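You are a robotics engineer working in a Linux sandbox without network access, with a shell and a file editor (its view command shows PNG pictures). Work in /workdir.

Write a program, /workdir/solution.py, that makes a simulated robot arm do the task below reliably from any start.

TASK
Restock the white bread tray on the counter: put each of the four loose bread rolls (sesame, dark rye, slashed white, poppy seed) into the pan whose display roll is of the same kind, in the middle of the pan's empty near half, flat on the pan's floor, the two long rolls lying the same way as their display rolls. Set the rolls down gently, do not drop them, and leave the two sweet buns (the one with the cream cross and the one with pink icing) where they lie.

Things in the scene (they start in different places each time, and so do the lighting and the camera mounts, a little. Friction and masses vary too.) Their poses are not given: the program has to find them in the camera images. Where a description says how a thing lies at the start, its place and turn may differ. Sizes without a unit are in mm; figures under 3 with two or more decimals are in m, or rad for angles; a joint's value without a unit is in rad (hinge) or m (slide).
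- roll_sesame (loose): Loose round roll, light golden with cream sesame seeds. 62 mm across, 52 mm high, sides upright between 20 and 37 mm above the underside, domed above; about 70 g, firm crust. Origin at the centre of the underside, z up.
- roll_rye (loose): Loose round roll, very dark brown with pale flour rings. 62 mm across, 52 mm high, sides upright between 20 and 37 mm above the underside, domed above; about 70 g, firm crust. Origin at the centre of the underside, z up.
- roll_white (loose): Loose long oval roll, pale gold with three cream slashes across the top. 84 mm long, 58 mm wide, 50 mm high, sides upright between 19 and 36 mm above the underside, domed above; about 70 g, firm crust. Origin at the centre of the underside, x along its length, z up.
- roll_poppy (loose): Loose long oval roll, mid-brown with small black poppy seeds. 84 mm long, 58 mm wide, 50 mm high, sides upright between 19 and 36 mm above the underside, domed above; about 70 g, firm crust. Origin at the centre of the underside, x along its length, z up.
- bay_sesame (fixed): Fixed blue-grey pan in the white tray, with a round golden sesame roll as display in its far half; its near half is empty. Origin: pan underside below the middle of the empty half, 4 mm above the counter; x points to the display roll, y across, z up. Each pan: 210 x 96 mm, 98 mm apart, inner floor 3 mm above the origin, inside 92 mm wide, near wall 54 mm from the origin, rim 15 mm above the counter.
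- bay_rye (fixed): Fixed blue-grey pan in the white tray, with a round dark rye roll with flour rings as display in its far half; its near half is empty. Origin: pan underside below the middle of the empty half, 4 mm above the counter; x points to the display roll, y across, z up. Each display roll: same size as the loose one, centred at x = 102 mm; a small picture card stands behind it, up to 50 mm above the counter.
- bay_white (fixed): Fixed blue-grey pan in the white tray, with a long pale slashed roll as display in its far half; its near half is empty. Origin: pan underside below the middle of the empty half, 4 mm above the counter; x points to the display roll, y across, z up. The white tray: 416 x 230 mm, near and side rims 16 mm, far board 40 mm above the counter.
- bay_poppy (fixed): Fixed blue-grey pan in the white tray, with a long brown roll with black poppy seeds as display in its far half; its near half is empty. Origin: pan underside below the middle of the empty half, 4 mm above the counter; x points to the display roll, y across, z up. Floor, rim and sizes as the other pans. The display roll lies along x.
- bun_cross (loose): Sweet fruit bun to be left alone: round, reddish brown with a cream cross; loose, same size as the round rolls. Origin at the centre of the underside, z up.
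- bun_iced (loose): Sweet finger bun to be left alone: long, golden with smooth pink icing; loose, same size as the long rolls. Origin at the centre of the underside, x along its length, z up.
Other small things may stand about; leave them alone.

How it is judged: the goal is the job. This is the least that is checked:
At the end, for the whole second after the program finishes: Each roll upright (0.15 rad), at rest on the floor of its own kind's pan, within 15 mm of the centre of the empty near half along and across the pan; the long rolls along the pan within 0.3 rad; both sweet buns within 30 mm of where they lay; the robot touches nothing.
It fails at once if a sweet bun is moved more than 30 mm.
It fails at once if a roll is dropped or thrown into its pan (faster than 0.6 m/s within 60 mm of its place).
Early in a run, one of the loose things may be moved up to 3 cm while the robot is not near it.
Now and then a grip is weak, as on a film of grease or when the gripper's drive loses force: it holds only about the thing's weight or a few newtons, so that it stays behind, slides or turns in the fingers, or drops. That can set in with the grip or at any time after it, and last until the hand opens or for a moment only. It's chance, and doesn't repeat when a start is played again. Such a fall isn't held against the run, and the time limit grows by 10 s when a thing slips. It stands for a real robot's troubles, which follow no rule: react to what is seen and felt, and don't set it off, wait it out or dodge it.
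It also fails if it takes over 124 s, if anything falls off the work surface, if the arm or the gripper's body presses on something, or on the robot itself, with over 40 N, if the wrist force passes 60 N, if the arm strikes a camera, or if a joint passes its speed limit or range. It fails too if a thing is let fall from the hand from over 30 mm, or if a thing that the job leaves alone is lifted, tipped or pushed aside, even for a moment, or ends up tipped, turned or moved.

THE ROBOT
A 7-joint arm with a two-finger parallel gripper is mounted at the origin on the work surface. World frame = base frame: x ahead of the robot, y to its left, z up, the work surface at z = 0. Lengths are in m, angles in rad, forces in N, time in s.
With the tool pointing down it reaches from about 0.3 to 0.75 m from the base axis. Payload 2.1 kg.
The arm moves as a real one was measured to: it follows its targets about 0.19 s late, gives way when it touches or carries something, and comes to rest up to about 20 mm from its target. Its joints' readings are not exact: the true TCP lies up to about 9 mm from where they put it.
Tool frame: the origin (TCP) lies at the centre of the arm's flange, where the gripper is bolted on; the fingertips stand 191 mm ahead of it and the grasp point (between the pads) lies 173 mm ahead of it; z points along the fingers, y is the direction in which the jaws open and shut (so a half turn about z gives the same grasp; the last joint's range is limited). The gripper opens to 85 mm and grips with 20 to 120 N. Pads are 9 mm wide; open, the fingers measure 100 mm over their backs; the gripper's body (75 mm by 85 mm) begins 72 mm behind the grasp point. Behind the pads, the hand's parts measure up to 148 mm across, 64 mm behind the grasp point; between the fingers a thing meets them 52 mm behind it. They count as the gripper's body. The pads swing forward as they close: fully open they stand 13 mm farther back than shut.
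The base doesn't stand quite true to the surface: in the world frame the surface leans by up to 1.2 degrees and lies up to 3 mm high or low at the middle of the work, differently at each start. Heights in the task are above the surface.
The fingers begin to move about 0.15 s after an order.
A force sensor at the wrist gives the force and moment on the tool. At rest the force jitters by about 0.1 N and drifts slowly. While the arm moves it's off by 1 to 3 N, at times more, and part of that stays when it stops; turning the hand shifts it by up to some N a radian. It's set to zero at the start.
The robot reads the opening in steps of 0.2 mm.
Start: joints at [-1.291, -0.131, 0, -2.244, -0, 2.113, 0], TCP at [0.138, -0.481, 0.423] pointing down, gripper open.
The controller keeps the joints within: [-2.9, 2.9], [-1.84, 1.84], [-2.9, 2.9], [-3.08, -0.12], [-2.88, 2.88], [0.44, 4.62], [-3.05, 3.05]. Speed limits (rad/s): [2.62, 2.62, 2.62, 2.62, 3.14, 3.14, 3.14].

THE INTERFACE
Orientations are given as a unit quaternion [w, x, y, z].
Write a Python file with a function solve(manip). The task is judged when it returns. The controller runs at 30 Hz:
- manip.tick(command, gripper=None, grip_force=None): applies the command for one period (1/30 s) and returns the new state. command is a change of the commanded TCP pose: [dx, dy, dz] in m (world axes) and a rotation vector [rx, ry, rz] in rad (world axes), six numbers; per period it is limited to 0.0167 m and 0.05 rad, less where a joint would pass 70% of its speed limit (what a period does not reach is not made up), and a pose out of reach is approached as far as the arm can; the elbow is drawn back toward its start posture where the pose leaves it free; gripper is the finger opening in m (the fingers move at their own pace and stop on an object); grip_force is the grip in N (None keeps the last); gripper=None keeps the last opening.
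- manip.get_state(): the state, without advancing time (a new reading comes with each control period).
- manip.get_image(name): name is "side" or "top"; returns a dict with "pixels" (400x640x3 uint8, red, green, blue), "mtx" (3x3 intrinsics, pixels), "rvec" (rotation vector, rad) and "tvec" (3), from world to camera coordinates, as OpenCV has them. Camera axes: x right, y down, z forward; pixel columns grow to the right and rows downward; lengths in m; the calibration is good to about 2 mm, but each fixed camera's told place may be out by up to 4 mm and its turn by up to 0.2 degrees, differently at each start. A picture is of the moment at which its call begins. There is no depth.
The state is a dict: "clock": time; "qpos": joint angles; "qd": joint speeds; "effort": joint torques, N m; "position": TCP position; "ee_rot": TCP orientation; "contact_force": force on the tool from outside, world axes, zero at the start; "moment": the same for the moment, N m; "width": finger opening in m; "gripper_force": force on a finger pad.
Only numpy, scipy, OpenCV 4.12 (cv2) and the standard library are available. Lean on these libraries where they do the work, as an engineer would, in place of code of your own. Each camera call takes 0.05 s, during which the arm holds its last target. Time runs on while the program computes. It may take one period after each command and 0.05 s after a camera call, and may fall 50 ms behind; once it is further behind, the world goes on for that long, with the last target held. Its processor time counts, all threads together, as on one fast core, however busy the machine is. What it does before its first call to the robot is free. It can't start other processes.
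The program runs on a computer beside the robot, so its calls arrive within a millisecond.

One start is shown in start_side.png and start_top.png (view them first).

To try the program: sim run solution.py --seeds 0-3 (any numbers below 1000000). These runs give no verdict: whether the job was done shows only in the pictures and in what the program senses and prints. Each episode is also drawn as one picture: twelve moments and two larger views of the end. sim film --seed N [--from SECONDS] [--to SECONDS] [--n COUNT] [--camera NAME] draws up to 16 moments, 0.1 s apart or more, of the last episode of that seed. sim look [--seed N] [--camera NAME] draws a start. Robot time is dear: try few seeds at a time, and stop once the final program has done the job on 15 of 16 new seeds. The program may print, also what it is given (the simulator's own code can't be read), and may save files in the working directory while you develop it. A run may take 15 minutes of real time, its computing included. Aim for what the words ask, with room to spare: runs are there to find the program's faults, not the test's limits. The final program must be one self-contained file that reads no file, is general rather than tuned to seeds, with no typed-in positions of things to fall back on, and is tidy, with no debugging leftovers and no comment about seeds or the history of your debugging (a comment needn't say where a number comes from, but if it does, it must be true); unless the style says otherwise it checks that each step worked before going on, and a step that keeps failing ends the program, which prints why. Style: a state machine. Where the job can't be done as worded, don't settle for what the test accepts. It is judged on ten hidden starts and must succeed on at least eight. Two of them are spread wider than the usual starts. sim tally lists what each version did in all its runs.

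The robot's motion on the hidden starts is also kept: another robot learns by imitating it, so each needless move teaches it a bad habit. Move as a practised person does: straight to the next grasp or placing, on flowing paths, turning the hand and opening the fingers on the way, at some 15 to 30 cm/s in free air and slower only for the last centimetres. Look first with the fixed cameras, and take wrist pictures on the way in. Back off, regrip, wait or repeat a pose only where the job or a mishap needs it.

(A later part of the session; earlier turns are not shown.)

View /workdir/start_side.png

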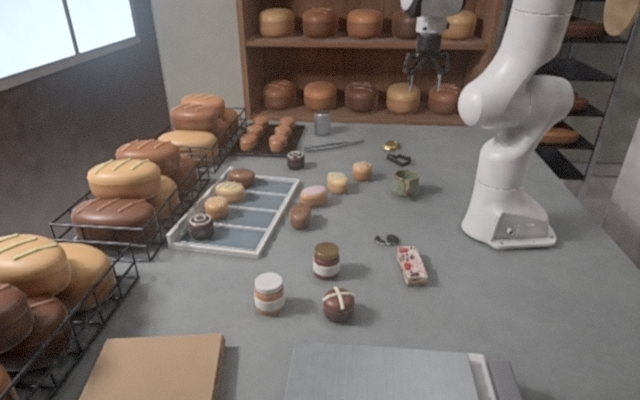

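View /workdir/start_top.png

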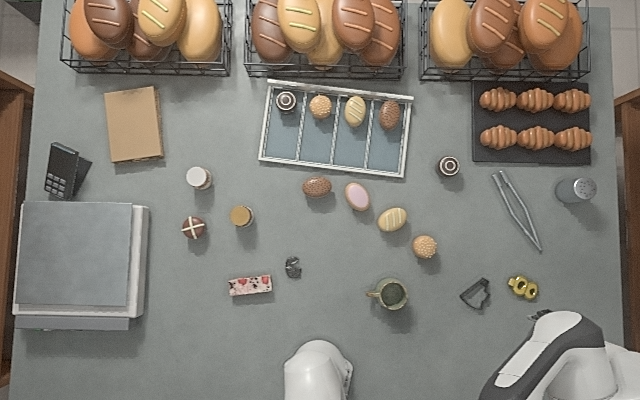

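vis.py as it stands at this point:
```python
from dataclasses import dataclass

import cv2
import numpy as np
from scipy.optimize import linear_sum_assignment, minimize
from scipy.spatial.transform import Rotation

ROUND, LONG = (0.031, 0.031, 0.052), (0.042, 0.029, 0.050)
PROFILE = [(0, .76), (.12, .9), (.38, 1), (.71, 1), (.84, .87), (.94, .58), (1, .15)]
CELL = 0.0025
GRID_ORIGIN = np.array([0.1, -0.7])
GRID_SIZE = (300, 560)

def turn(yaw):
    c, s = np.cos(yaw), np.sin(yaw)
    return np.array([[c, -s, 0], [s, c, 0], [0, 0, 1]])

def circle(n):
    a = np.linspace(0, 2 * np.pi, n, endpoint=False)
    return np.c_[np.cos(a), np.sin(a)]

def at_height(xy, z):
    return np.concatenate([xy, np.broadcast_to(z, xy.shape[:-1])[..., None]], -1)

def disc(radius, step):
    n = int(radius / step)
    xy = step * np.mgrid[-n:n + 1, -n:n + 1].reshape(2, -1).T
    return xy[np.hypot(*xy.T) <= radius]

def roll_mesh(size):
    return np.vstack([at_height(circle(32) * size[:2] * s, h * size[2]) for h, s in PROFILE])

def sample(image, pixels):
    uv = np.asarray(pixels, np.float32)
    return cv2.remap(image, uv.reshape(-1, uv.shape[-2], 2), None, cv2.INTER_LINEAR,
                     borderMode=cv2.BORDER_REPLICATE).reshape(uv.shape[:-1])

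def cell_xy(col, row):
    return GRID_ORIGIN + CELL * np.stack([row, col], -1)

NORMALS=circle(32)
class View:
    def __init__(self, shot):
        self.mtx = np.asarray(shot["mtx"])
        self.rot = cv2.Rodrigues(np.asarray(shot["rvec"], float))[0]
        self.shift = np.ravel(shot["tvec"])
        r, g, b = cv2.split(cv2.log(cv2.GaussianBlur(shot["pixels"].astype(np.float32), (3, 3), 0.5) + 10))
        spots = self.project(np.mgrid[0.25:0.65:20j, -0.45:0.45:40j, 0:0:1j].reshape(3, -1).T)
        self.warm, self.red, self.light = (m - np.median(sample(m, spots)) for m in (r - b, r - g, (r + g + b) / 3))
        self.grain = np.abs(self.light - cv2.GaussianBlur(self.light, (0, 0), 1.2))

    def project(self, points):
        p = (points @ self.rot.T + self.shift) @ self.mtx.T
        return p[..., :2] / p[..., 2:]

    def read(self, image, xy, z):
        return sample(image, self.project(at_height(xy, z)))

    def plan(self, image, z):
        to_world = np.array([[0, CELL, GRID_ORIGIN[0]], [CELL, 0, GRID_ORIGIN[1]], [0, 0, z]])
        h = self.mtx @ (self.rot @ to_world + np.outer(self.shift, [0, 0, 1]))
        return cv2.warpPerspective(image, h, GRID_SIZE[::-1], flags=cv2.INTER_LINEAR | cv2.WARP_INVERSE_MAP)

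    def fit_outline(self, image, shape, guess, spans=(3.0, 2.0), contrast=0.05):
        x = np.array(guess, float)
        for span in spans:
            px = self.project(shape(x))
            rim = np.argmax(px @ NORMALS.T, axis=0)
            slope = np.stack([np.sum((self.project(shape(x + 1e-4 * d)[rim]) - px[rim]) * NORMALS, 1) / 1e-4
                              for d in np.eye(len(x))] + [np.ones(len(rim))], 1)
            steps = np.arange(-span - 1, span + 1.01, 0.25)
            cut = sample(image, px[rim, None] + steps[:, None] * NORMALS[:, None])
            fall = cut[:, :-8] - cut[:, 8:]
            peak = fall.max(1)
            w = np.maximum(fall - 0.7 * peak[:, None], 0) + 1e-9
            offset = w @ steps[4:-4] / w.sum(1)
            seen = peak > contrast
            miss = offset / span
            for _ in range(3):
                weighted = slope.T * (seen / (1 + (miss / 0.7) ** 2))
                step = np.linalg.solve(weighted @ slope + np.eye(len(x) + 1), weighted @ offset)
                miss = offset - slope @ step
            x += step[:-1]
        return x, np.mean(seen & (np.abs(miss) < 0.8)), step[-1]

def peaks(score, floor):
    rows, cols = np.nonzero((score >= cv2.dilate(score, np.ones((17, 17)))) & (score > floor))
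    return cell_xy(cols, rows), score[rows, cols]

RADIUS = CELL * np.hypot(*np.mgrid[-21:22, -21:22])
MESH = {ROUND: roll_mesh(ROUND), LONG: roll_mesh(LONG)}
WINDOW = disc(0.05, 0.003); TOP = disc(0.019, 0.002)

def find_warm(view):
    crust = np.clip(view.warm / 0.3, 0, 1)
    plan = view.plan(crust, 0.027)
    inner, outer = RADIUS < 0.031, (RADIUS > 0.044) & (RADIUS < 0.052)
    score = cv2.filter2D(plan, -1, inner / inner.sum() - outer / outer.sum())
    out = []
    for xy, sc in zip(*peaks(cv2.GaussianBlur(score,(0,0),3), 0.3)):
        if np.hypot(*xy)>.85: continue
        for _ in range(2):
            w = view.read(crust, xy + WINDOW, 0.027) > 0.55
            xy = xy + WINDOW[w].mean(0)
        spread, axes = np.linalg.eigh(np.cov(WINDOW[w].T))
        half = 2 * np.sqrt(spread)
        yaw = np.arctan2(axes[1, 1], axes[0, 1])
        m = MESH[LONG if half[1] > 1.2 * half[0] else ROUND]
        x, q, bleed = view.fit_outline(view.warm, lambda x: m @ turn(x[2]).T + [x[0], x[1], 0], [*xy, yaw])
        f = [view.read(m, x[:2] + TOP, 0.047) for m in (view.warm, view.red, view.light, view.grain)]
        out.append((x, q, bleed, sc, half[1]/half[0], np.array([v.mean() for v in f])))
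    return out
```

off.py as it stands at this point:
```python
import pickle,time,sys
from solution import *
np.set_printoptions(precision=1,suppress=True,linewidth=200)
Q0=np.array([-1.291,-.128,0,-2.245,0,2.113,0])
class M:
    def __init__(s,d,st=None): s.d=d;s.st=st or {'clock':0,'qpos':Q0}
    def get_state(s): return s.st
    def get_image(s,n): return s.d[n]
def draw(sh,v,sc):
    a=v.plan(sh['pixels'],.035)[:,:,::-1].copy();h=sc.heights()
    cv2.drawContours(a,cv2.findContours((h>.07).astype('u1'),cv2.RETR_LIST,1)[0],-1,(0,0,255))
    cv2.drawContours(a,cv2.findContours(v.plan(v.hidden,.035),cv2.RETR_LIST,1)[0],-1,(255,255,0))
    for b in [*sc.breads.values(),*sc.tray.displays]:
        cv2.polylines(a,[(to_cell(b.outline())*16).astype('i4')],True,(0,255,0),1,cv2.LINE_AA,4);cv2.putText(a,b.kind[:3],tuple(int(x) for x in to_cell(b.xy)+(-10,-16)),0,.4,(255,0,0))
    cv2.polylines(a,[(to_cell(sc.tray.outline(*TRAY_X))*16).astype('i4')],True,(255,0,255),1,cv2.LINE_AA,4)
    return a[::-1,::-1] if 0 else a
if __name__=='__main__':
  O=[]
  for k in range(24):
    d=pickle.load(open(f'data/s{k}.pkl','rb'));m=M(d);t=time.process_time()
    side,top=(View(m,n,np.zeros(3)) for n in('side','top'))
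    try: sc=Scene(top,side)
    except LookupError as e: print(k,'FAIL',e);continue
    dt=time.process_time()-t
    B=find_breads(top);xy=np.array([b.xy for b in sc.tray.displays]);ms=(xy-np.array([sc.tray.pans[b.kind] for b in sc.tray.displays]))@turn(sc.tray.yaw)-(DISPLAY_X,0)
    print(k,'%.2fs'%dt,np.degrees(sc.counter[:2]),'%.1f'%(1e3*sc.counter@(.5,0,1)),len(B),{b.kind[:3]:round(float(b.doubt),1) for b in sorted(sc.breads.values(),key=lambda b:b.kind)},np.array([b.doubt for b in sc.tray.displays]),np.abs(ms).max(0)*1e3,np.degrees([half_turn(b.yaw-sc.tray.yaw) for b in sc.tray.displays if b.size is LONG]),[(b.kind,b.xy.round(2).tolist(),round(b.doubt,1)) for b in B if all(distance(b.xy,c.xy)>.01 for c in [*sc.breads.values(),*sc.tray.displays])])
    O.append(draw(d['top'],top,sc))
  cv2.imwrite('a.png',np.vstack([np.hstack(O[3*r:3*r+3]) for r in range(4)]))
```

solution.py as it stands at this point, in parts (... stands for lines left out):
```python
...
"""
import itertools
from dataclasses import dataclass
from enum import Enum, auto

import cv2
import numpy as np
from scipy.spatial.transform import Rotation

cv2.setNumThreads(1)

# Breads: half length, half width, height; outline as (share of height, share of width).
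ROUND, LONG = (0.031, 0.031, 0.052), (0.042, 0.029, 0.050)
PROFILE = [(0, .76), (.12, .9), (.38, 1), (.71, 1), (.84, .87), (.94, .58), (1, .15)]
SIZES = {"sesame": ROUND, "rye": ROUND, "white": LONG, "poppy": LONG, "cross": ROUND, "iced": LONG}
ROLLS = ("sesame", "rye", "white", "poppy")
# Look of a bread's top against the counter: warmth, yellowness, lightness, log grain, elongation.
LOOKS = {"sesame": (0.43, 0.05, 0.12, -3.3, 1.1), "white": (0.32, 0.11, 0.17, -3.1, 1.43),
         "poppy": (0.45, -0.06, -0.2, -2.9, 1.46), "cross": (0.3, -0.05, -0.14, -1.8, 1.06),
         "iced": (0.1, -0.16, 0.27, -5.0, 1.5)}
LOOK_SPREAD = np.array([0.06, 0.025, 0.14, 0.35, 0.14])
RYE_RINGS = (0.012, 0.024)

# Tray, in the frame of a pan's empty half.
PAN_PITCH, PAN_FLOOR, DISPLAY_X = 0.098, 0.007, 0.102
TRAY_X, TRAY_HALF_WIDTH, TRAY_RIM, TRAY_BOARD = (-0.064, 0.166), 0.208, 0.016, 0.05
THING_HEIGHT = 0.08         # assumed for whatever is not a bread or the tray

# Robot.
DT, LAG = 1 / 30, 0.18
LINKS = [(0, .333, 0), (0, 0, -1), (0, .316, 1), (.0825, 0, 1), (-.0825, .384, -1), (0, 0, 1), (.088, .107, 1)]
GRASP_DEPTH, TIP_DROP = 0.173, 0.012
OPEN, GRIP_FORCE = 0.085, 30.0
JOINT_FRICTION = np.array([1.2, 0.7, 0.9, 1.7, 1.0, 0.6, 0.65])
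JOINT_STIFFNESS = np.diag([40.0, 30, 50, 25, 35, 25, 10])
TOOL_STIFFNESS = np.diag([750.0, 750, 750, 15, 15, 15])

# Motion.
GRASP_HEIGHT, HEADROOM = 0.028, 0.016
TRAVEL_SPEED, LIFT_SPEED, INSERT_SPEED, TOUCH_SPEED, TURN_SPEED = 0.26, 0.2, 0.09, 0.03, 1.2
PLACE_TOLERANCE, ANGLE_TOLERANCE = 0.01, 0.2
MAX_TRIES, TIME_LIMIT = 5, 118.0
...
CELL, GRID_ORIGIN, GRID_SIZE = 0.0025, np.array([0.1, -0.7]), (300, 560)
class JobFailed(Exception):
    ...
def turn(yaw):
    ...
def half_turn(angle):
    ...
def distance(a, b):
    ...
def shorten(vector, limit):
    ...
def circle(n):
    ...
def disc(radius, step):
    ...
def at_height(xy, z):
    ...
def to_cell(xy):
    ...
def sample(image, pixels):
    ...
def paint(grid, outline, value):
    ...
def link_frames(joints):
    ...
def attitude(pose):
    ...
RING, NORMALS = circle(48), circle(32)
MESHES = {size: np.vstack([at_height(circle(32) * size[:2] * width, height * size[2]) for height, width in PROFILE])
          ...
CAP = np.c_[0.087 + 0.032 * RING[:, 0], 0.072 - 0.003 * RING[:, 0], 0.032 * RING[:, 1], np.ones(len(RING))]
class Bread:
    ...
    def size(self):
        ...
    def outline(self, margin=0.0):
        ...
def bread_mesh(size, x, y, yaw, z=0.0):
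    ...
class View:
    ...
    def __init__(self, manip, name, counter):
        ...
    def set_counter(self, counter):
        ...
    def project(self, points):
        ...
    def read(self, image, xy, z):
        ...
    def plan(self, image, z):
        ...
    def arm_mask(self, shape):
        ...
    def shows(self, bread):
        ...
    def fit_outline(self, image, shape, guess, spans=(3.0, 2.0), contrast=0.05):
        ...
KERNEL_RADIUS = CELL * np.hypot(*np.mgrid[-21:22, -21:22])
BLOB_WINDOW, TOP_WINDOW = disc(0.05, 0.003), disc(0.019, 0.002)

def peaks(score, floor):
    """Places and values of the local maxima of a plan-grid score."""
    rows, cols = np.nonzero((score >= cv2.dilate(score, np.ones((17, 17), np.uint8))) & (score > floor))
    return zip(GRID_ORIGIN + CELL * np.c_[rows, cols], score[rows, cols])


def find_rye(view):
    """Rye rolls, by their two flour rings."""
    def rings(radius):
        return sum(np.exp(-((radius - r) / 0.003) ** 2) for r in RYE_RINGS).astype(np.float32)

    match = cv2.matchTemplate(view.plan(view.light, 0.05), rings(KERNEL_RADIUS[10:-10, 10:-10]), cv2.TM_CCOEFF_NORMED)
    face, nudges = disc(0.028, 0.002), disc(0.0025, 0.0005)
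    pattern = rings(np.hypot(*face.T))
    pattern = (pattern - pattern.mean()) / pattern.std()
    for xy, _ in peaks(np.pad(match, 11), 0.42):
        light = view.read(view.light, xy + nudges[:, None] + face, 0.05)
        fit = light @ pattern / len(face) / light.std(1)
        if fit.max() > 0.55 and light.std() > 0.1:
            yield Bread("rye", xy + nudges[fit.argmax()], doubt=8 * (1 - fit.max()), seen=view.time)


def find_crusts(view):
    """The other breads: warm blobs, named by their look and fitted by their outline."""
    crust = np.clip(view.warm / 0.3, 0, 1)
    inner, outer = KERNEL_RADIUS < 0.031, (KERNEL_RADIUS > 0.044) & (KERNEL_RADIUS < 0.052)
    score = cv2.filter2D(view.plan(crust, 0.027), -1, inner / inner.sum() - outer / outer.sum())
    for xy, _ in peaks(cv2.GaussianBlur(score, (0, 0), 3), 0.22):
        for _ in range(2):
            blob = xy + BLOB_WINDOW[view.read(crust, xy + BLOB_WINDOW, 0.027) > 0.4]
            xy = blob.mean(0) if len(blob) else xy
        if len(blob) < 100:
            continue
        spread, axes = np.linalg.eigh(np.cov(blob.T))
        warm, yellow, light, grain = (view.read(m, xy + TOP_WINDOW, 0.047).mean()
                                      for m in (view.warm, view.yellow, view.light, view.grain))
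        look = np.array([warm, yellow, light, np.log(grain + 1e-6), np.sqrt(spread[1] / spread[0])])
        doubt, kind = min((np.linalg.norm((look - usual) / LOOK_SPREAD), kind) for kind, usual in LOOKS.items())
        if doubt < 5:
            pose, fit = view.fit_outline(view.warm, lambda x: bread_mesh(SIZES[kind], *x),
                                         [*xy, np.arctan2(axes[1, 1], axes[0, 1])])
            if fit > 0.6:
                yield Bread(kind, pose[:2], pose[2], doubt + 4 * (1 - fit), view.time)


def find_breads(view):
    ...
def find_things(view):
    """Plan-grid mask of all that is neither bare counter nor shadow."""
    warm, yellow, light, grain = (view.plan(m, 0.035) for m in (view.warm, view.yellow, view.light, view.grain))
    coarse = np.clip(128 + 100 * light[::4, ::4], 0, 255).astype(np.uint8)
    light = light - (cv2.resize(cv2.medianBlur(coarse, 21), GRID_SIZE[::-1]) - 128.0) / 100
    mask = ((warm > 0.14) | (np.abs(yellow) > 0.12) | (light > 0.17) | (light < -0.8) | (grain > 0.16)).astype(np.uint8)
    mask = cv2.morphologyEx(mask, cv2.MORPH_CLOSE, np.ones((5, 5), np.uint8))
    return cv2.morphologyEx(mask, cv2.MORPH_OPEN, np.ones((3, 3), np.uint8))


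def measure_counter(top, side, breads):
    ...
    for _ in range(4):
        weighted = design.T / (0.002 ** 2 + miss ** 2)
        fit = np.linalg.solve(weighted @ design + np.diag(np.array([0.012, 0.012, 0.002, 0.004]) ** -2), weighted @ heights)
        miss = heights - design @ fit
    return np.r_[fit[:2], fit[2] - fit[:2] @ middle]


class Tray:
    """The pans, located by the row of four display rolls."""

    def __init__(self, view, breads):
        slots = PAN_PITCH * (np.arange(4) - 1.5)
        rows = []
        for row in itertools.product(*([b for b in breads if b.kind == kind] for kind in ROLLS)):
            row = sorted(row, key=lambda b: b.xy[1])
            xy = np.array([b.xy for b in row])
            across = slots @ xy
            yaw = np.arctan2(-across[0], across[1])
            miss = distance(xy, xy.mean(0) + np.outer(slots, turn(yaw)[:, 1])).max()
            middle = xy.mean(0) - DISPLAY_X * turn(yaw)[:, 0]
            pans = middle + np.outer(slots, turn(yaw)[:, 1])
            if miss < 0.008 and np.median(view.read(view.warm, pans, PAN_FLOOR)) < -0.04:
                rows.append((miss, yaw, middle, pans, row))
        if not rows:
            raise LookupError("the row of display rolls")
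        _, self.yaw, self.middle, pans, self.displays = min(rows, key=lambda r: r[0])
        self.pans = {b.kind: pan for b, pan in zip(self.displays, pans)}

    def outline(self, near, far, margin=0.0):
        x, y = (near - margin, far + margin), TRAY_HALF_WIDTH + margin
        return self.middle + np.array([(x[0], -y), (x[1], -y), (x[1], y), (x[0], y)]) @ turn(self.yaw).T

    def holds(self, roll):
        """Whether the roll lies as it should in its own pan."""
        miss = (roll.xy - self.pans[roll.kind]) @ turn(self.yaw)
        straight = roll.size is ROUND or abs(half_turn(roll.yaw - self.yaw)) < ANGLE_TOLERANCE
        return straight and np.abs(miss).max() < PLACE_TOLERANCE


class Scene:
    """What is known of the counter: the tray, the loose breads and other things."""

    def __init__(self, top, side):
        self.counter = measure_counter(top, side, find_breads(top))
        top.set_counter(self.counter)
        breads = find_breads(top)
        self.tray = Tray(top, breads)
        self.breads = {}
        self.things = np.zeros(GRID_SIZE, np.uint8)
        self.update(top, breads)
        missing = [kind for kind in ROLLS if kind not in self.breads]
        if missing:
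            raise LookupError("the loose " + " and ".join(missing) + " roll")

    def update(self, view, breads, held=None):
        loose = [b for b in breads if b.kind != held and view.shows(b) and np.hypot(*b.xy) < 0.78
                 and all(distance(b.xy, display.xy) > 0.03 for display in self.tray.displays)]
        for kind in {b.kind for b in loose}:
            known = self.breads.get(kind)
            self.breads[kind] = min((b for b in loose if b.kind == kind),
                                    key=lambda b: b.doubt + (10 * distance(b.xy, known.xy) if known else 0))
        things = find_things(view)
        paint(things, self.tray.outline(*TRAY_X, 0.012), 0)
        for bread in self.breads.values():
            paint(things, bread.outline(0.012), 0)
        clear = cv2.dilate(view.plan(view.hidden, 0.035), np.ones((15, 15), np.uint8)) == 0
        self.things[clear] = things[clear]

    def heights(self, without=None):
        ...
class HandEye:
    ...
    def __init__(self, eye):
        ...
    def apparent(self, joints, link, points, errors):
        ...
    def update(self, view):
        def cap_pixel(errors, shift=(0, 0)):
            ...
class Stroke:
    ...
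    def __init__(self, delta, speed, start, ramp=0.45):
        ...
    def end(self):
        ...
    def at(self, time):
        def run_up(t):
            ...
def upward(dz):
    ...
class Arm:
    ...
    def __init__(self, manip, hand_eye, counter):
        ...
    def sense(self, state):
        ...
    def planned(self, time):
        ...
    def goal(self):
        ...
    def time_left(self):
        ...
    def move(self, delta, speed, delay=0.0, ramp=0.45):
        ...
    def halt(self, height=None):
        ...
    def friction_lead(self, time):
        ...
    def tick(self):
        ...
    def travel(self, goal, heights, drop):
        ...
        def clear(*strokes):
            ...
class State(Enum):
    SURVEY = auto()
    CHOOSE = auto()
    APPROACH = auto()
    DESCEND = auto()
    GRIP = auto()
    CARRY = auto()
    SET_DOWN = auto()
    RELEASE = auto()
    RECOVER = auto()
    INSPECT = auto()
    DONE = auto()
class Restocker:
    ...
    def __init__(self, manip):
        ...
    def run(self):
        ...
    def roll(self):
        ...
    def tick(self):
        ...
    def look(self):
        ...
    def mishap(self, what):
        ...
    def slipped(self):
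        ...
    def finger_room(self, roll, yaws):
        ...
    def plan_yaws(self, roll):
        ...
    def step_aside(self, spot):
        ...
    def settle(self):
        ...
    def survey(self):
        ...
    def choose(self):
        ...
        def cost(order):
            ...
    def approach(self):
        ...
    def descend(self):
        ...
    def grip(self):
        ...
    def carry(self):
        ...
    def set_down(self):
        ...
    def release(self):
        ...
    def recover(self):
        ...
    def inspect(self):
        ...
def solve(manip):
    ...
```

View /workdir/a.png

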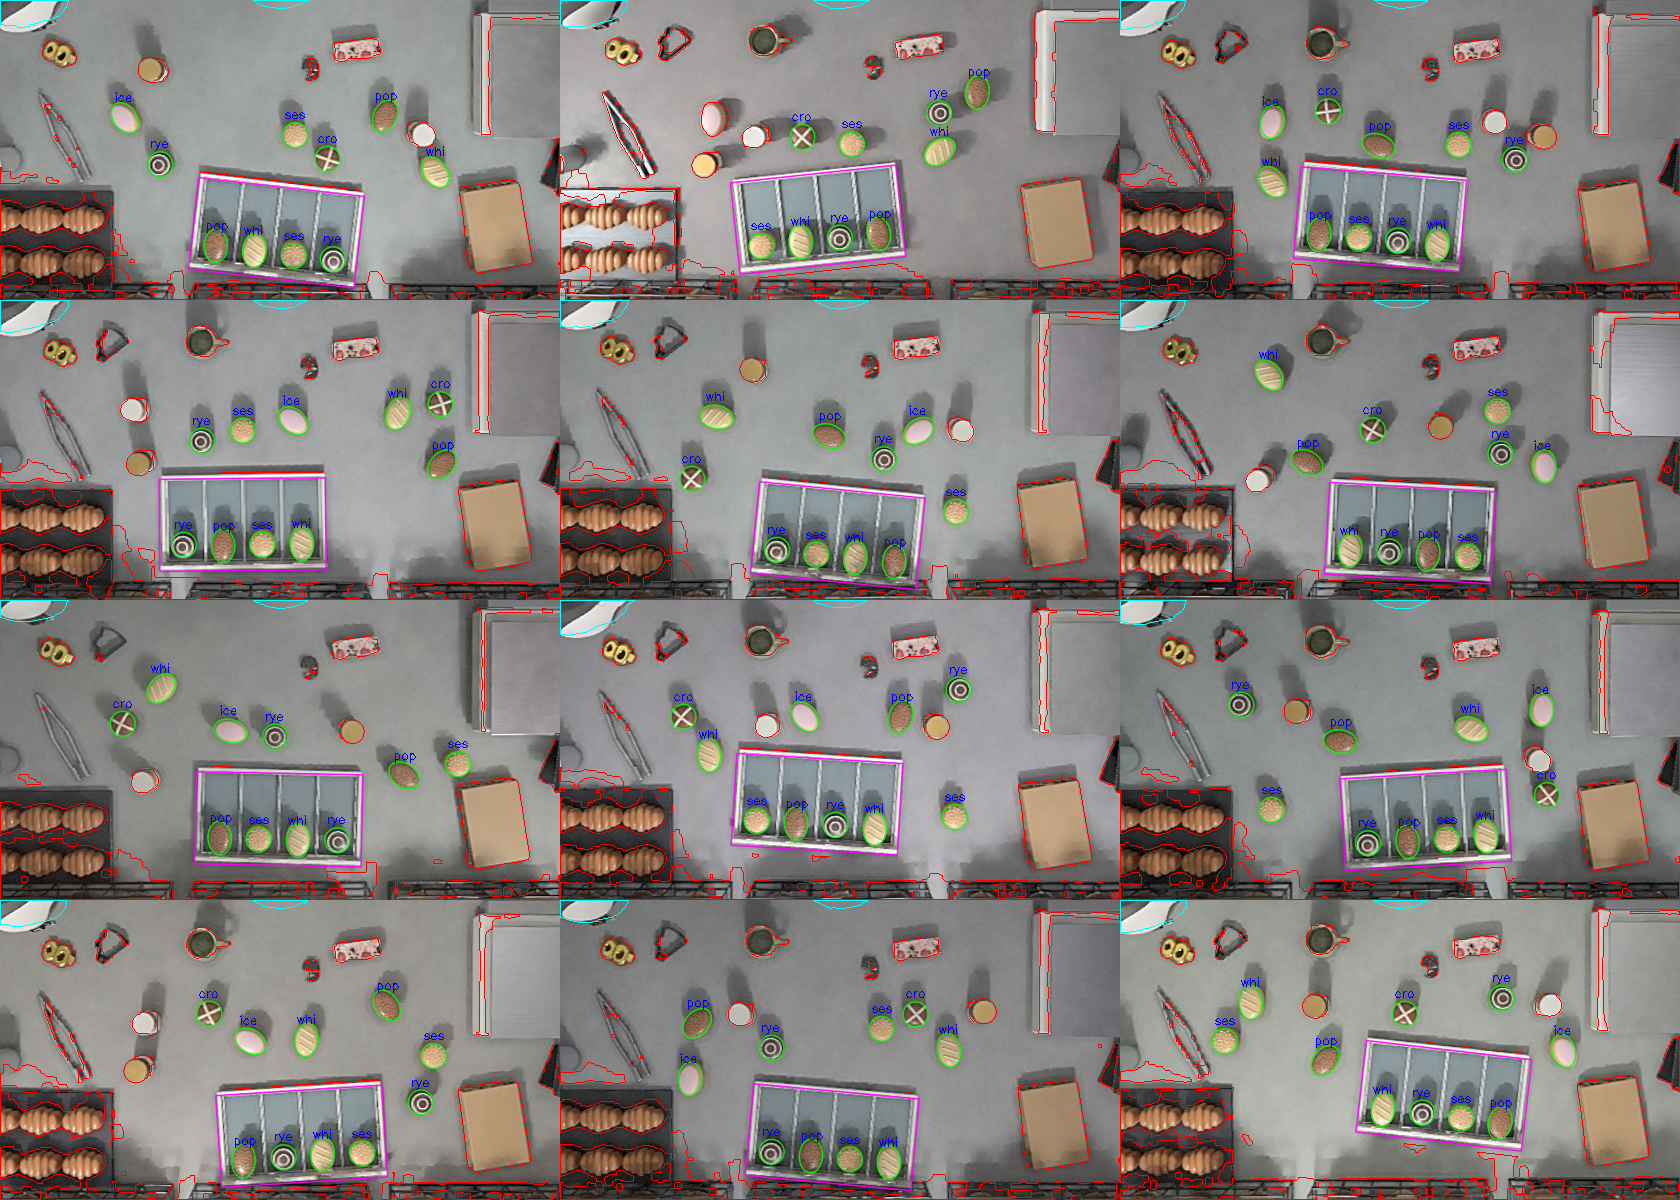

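```bash
cd /workdir; cat > ed1.py <<'E'
import re
s=open('solution.py').read()
a=s.index('class Tray:');b=s.index('    def outline(self, near')
s=s[:a]+'''class Tray:
    """The tray's pose, and for each kind the middle of its pan's empty half."""

    def __init__(self, view):
        self.middle, self.yaw = self.fit_rims(view, self.find_pans(view))
        along, across = turn(self.yaw).T
        pans = self.middle + np.outer(PAN_PITCH * (np.arange(4) - 1.5), across)
        if np.median(view.read(view.warm, pans, PAN_FLOOR)) > -0.04:
            raise LookupError("the tray")
        spots = pans + DISPLAY_X * along
        doubts = np.array([[unlikeness(look_at(view, xy, PAN_FLOOR), kind) for xy in spots] for kind in ROLLS])
        order = linear_sum_assignment(doubts)[1]
        if np.median(doubts[range(4), order]) > 5:
            raise LookupError("the display rolls")
        self.pans = {kind: pans[i] for kind, i in zip(ROLLS, order)}
        self.displays = [Bread(kind, spots[i], self.yaw) for kind, i in zip(ROLLS, order)]

    @staticmethod
    def find_pans(view):
        """Rough pose: a blue strip of the pans' size with nothing blue beside or before it."""
        blue = cv2.resize(np.clip(-view.plan(view.warm, PAN_FLOOR), 0, 0.15), None, fx=0.5, fy=0.5,
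                          interpolation=cv2.INTER_AREA)
        cells = 2 * CELL * np.stack(np.mgrid[-35:36, -50:51], -1)
        found = []
        for yaw in np.arange(-0.5, 0.51, 0.05):
            x, y = np.moveaxis(cells @ turn(yaw), -1, 0)
            inside = (np.abs(x) < 0.052) & (np.abs(y) < 2 * PAN_PITCH - 0.002)
            around = (x > -0.08) & (x < 0.052) & (np.abs(y) < 2 * PAN_PITCH + 0.03) & ~inside
            score = cv2.filter2D(blue, -1, inside / inside.sum() - around / around.sum(), borderType=cv2.BORDER_CONSTANT)
            _, best, _, (col, row) = cv2.minMaxLoc(score)
            found.append((best, *(GRID_ORIGIN + CELL * (2 * np.array([row, col]) + 0.5)), yaw))
        return np.array(max(found)[1:])

    @staticmethod
    def fit_rims(view, guess):
        """Exact pose: the one that lays the near rim, side rims and dividers on white lines."""
        along, across = np.linspace(-0.05, 0.05, 25), np.linspace(-0.2, 0.2, 100)
        lines = [np.c_[along, np.full(25, y)] for y in (-SIDE_RIM_Y, -PAN_PITCH, 0, PAN_PITCH, SIDE_RIM_Y)]
        rims = np.vstack([*lines, np.c_[np.full(100, NEAR_RIM_X), across]])
        light = cv2.GaussianBlur(view.light, (0, 0), 1.5)
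        x = minimize(lambda x: -view.read(light, x[:2] + rims @ turn(x[2]).T, TRAY_RIM).mean(), guess, method="Nelder-Mead",
                     options={"initial_simplex": guess + np.eye(4, 3) * (0.004, 0.004, 0.02), "xatol": 2e-4}).x
        return x[:2], x[2]

'''+s[b:]
s=s.replace('from scipy.spatial','from scipy.optimize import linear_sum_assignment, minimize\nfrom scipy.spatial')
s=s.replace('THING_HEIGHT =','NEAR_RIM_X, SIDE_RIM_Y = -0.058, 0.202\nTHING_HEIGHT =',1)
a=s.index('LOOKS =');b=s.index('RYE_RINGS =')
s=s[:a]+'''LOOKS = {"sesame": (0.43, 0.05, 0.12, -3.3), "rye": (0.15, -0.04, -0.26, -1.4), "white": (0.32, 0.11, 0.17, -3.1),
         "poppy": (0.45, -0.06, -0.2, -2.9), "cross": (0.3, -0.05, -0.14, -1.8), "iced": (0.1, -0.16, 0.27, -5.0)}
LOOK_SPREAD = np.array([0.06, 0.025, 0.14, 0.35])
'''+s[b:]
s=s.replace(', log grain, elongation.',', log grain.')
s=s.replace('def find_rye(view):','''def look_at(view, xy, z=0.0):
    """The look of the top of a bread that lies at xy on a floor of height z."""
    warm, yellow, light, grain = (view.read(m, xy + TOP_WINDOW, z + 0.047).mean()
                                  for m in (view.warm, view.yellow, view.light, view.grain))
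    return np.array([warm, yellow, light, np.log(grain + 1e-6)])


def unlikeness(look, kind):
    return np.linalg.norm((look - LOOKS[kind]) / LOOK_SPREAD)


def find_rye(view):''')
a=s.index('        warm, yellow, light, grain = (view.read(m, xy + TOP_WINDOW, 0.047)');b=s.index('        if doubt < 5:')
s=s[:a]+'''        look, stretch = look_at(view, xy), np.sqrt(spread[1] / spread[0])
        doubt, kind = min((np.hypot(unlikeness(look, kind), (stretch - size[0] / size[1]) / 0.2), kind)
                          for kind, size in SIZES.items())
'''+s[b:]
s=s.replace('        if doubt < 5:','        if doubt < 5 and kind != "rye":')
s=s.replace('''    return zip(GRID_ORIGIN + CELL * np.c_[rows, cols], score[rows, cols])''','''    places = GRID_ORIGIN + CELL * np.c_[rows, cols]
    return places[np.hypot(*places.T) < REACH]''').replace('"""Places and values of the local maxima of a plan-grid score."""','"""The local maxima of a plan-grid score that lie within reach."""').replace('for xy, _ in peaks','for xy in peaks')
s=s.replace('GRASP_DEPTH, TIP_DROP = 0.173, 0.012','GRASP_DEPTH, TIP_DROP, REACH = 0.173, 0.012, 0.77').replace(' and np.hypot(*b.xy) < 0.78','')
s=s.replace('self.tray = Tray(top, breads)','self.tray = Tray(top)').replace('grain > 0.16','grain > 0.11')
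s=s.replace('''        self.counter = measure_counter(top, side, find_breads(top))
''','''        self.counter = measure_counter(top, side, list(find_crusts(top)))
''')
open('solution.py','w').write(s)
E
python3 ed1.py; cat > off2.py <<'E'
from off import *
acc=0;L={}
for k in range(24):
    d=pickle.load(open(f'data/s{k}.pkl','rb'));m=M(d);t=time.process_time()
    side,top=(View(m,n,np.zeros(3)) for n in('side','top'))
    sc=Scene(top,side);tr=sc.tray;dt=time.process_time()-t
    g=Tray.find_pans(top)
    B=find_breads(top);o={}
    for dsp in tr.displays:
        L.setdefault(dsp.kind+'D',[]).append(look_at(top,dsp.xy,.007))
        for b in B:
            if distance(b.xy,dsp.xy)<.02:o[dsp.kind[:3]+('' if b.kind==dsp.kind else '!!!')]=((b.xy-dsp.xy)@turn(tr.yaw)*1e3).round(1).tolist()
    for b in sc.breads.values(): L.setdefault(b.kind,[]).append(look_at(top,b.xy))
    print(k,'%.2f'%dt,(g-[*tr.middle,tr.yaw])*1e3,o)
    G=np.stack(np.mgrid[-.09:.19:.0005,-.24:.24:.0005],-1)
    uv=top.project(at_height(tr.middle+G@turn(tr.yaw).T,.016)).astype('f4')
    acc=acc+cv2.remap(d['top']['pixels'],uv,None,cv2.INTER_CUBIC)/24
a=acc.astype('u1')[:,:,::-1].copy()
for x in(-.064,-.054,0,.102,.156,.166): cv2.line(a,(0,int((x+.09)*2000)),(130,int((x+.09)*2000)),(0,0,255))
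for y in(-.208,.208,-.195,.195): cv2.line(a,(int((y+.24)*2000),0),(int((y+.24)*2000),100),(0,0,255))
cv2.imwrite('a.png',a)
np.set_printoptions(precision=3)
for k,v in sorted(L.items()):print(k,len(v),np.mean(v,0),np.std(v,0))
print(acc[:90,330:420].mean((1,2))[::2].round())
E
OMP_NUM_THREADS=1 python3 off2.py
```

View /workdir/a.png

```text
0 0.87 [ 2.2 -1.1 20.2] {'ses': [7.8, 0.4], 'rye': [4.0, 0.4], 'whi': [7.1, -1.2], 'pop': [6.4, -0.0]}
1 0.52 [  2.7  -1.1 -10.1] {'ses': [4.1, -1.4], 'rye': [4.1, 0.8], 'whi': [5.3, -0.3], 'pop': [4.1, 0.7]}
2 0.62 [ 0.3 -0.4 -1.4] {'ses': [7.2, -1.0], 'rye': [3.4, -1.0], 'whi': [3.9, -0.3], 'pop': [7.7, -2.5]}
3 0.50 [  4.    1.7 -18.5] {'ses': [7.3, -1.4], 'rye': [3.6, -0.6], 'whi': [7.3, 0.2], 'pop': [8.0, -0.7]}
4 0.56 [3.  1.7 4.4] {'ses': [4.9, 0.2], 'rye': [3.2, -0.4], 'whi': [4.1, -0.1], 'pop': [3.8, -0.3]}
5 0.60 [ 0.7 -1.1  2.3] {'ses': [7.2, 1.0], 'rye': [3.2, -0.4], 'whi': [6.1, -0.5], 'pop': [5.6, -1.7]}
Traceback (most recent call last):
  File "/workdir/off2.py", line 6, in <module>
    sc=Scene(top,side);tr=sc.tray;dt=time.process_time()-t
  File "/workdir/solution.py", line 402, in __init__
    raise LookupError("the loose " + " and ".join(missing) + " roll")
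LookupError: the loose sesame roll
```

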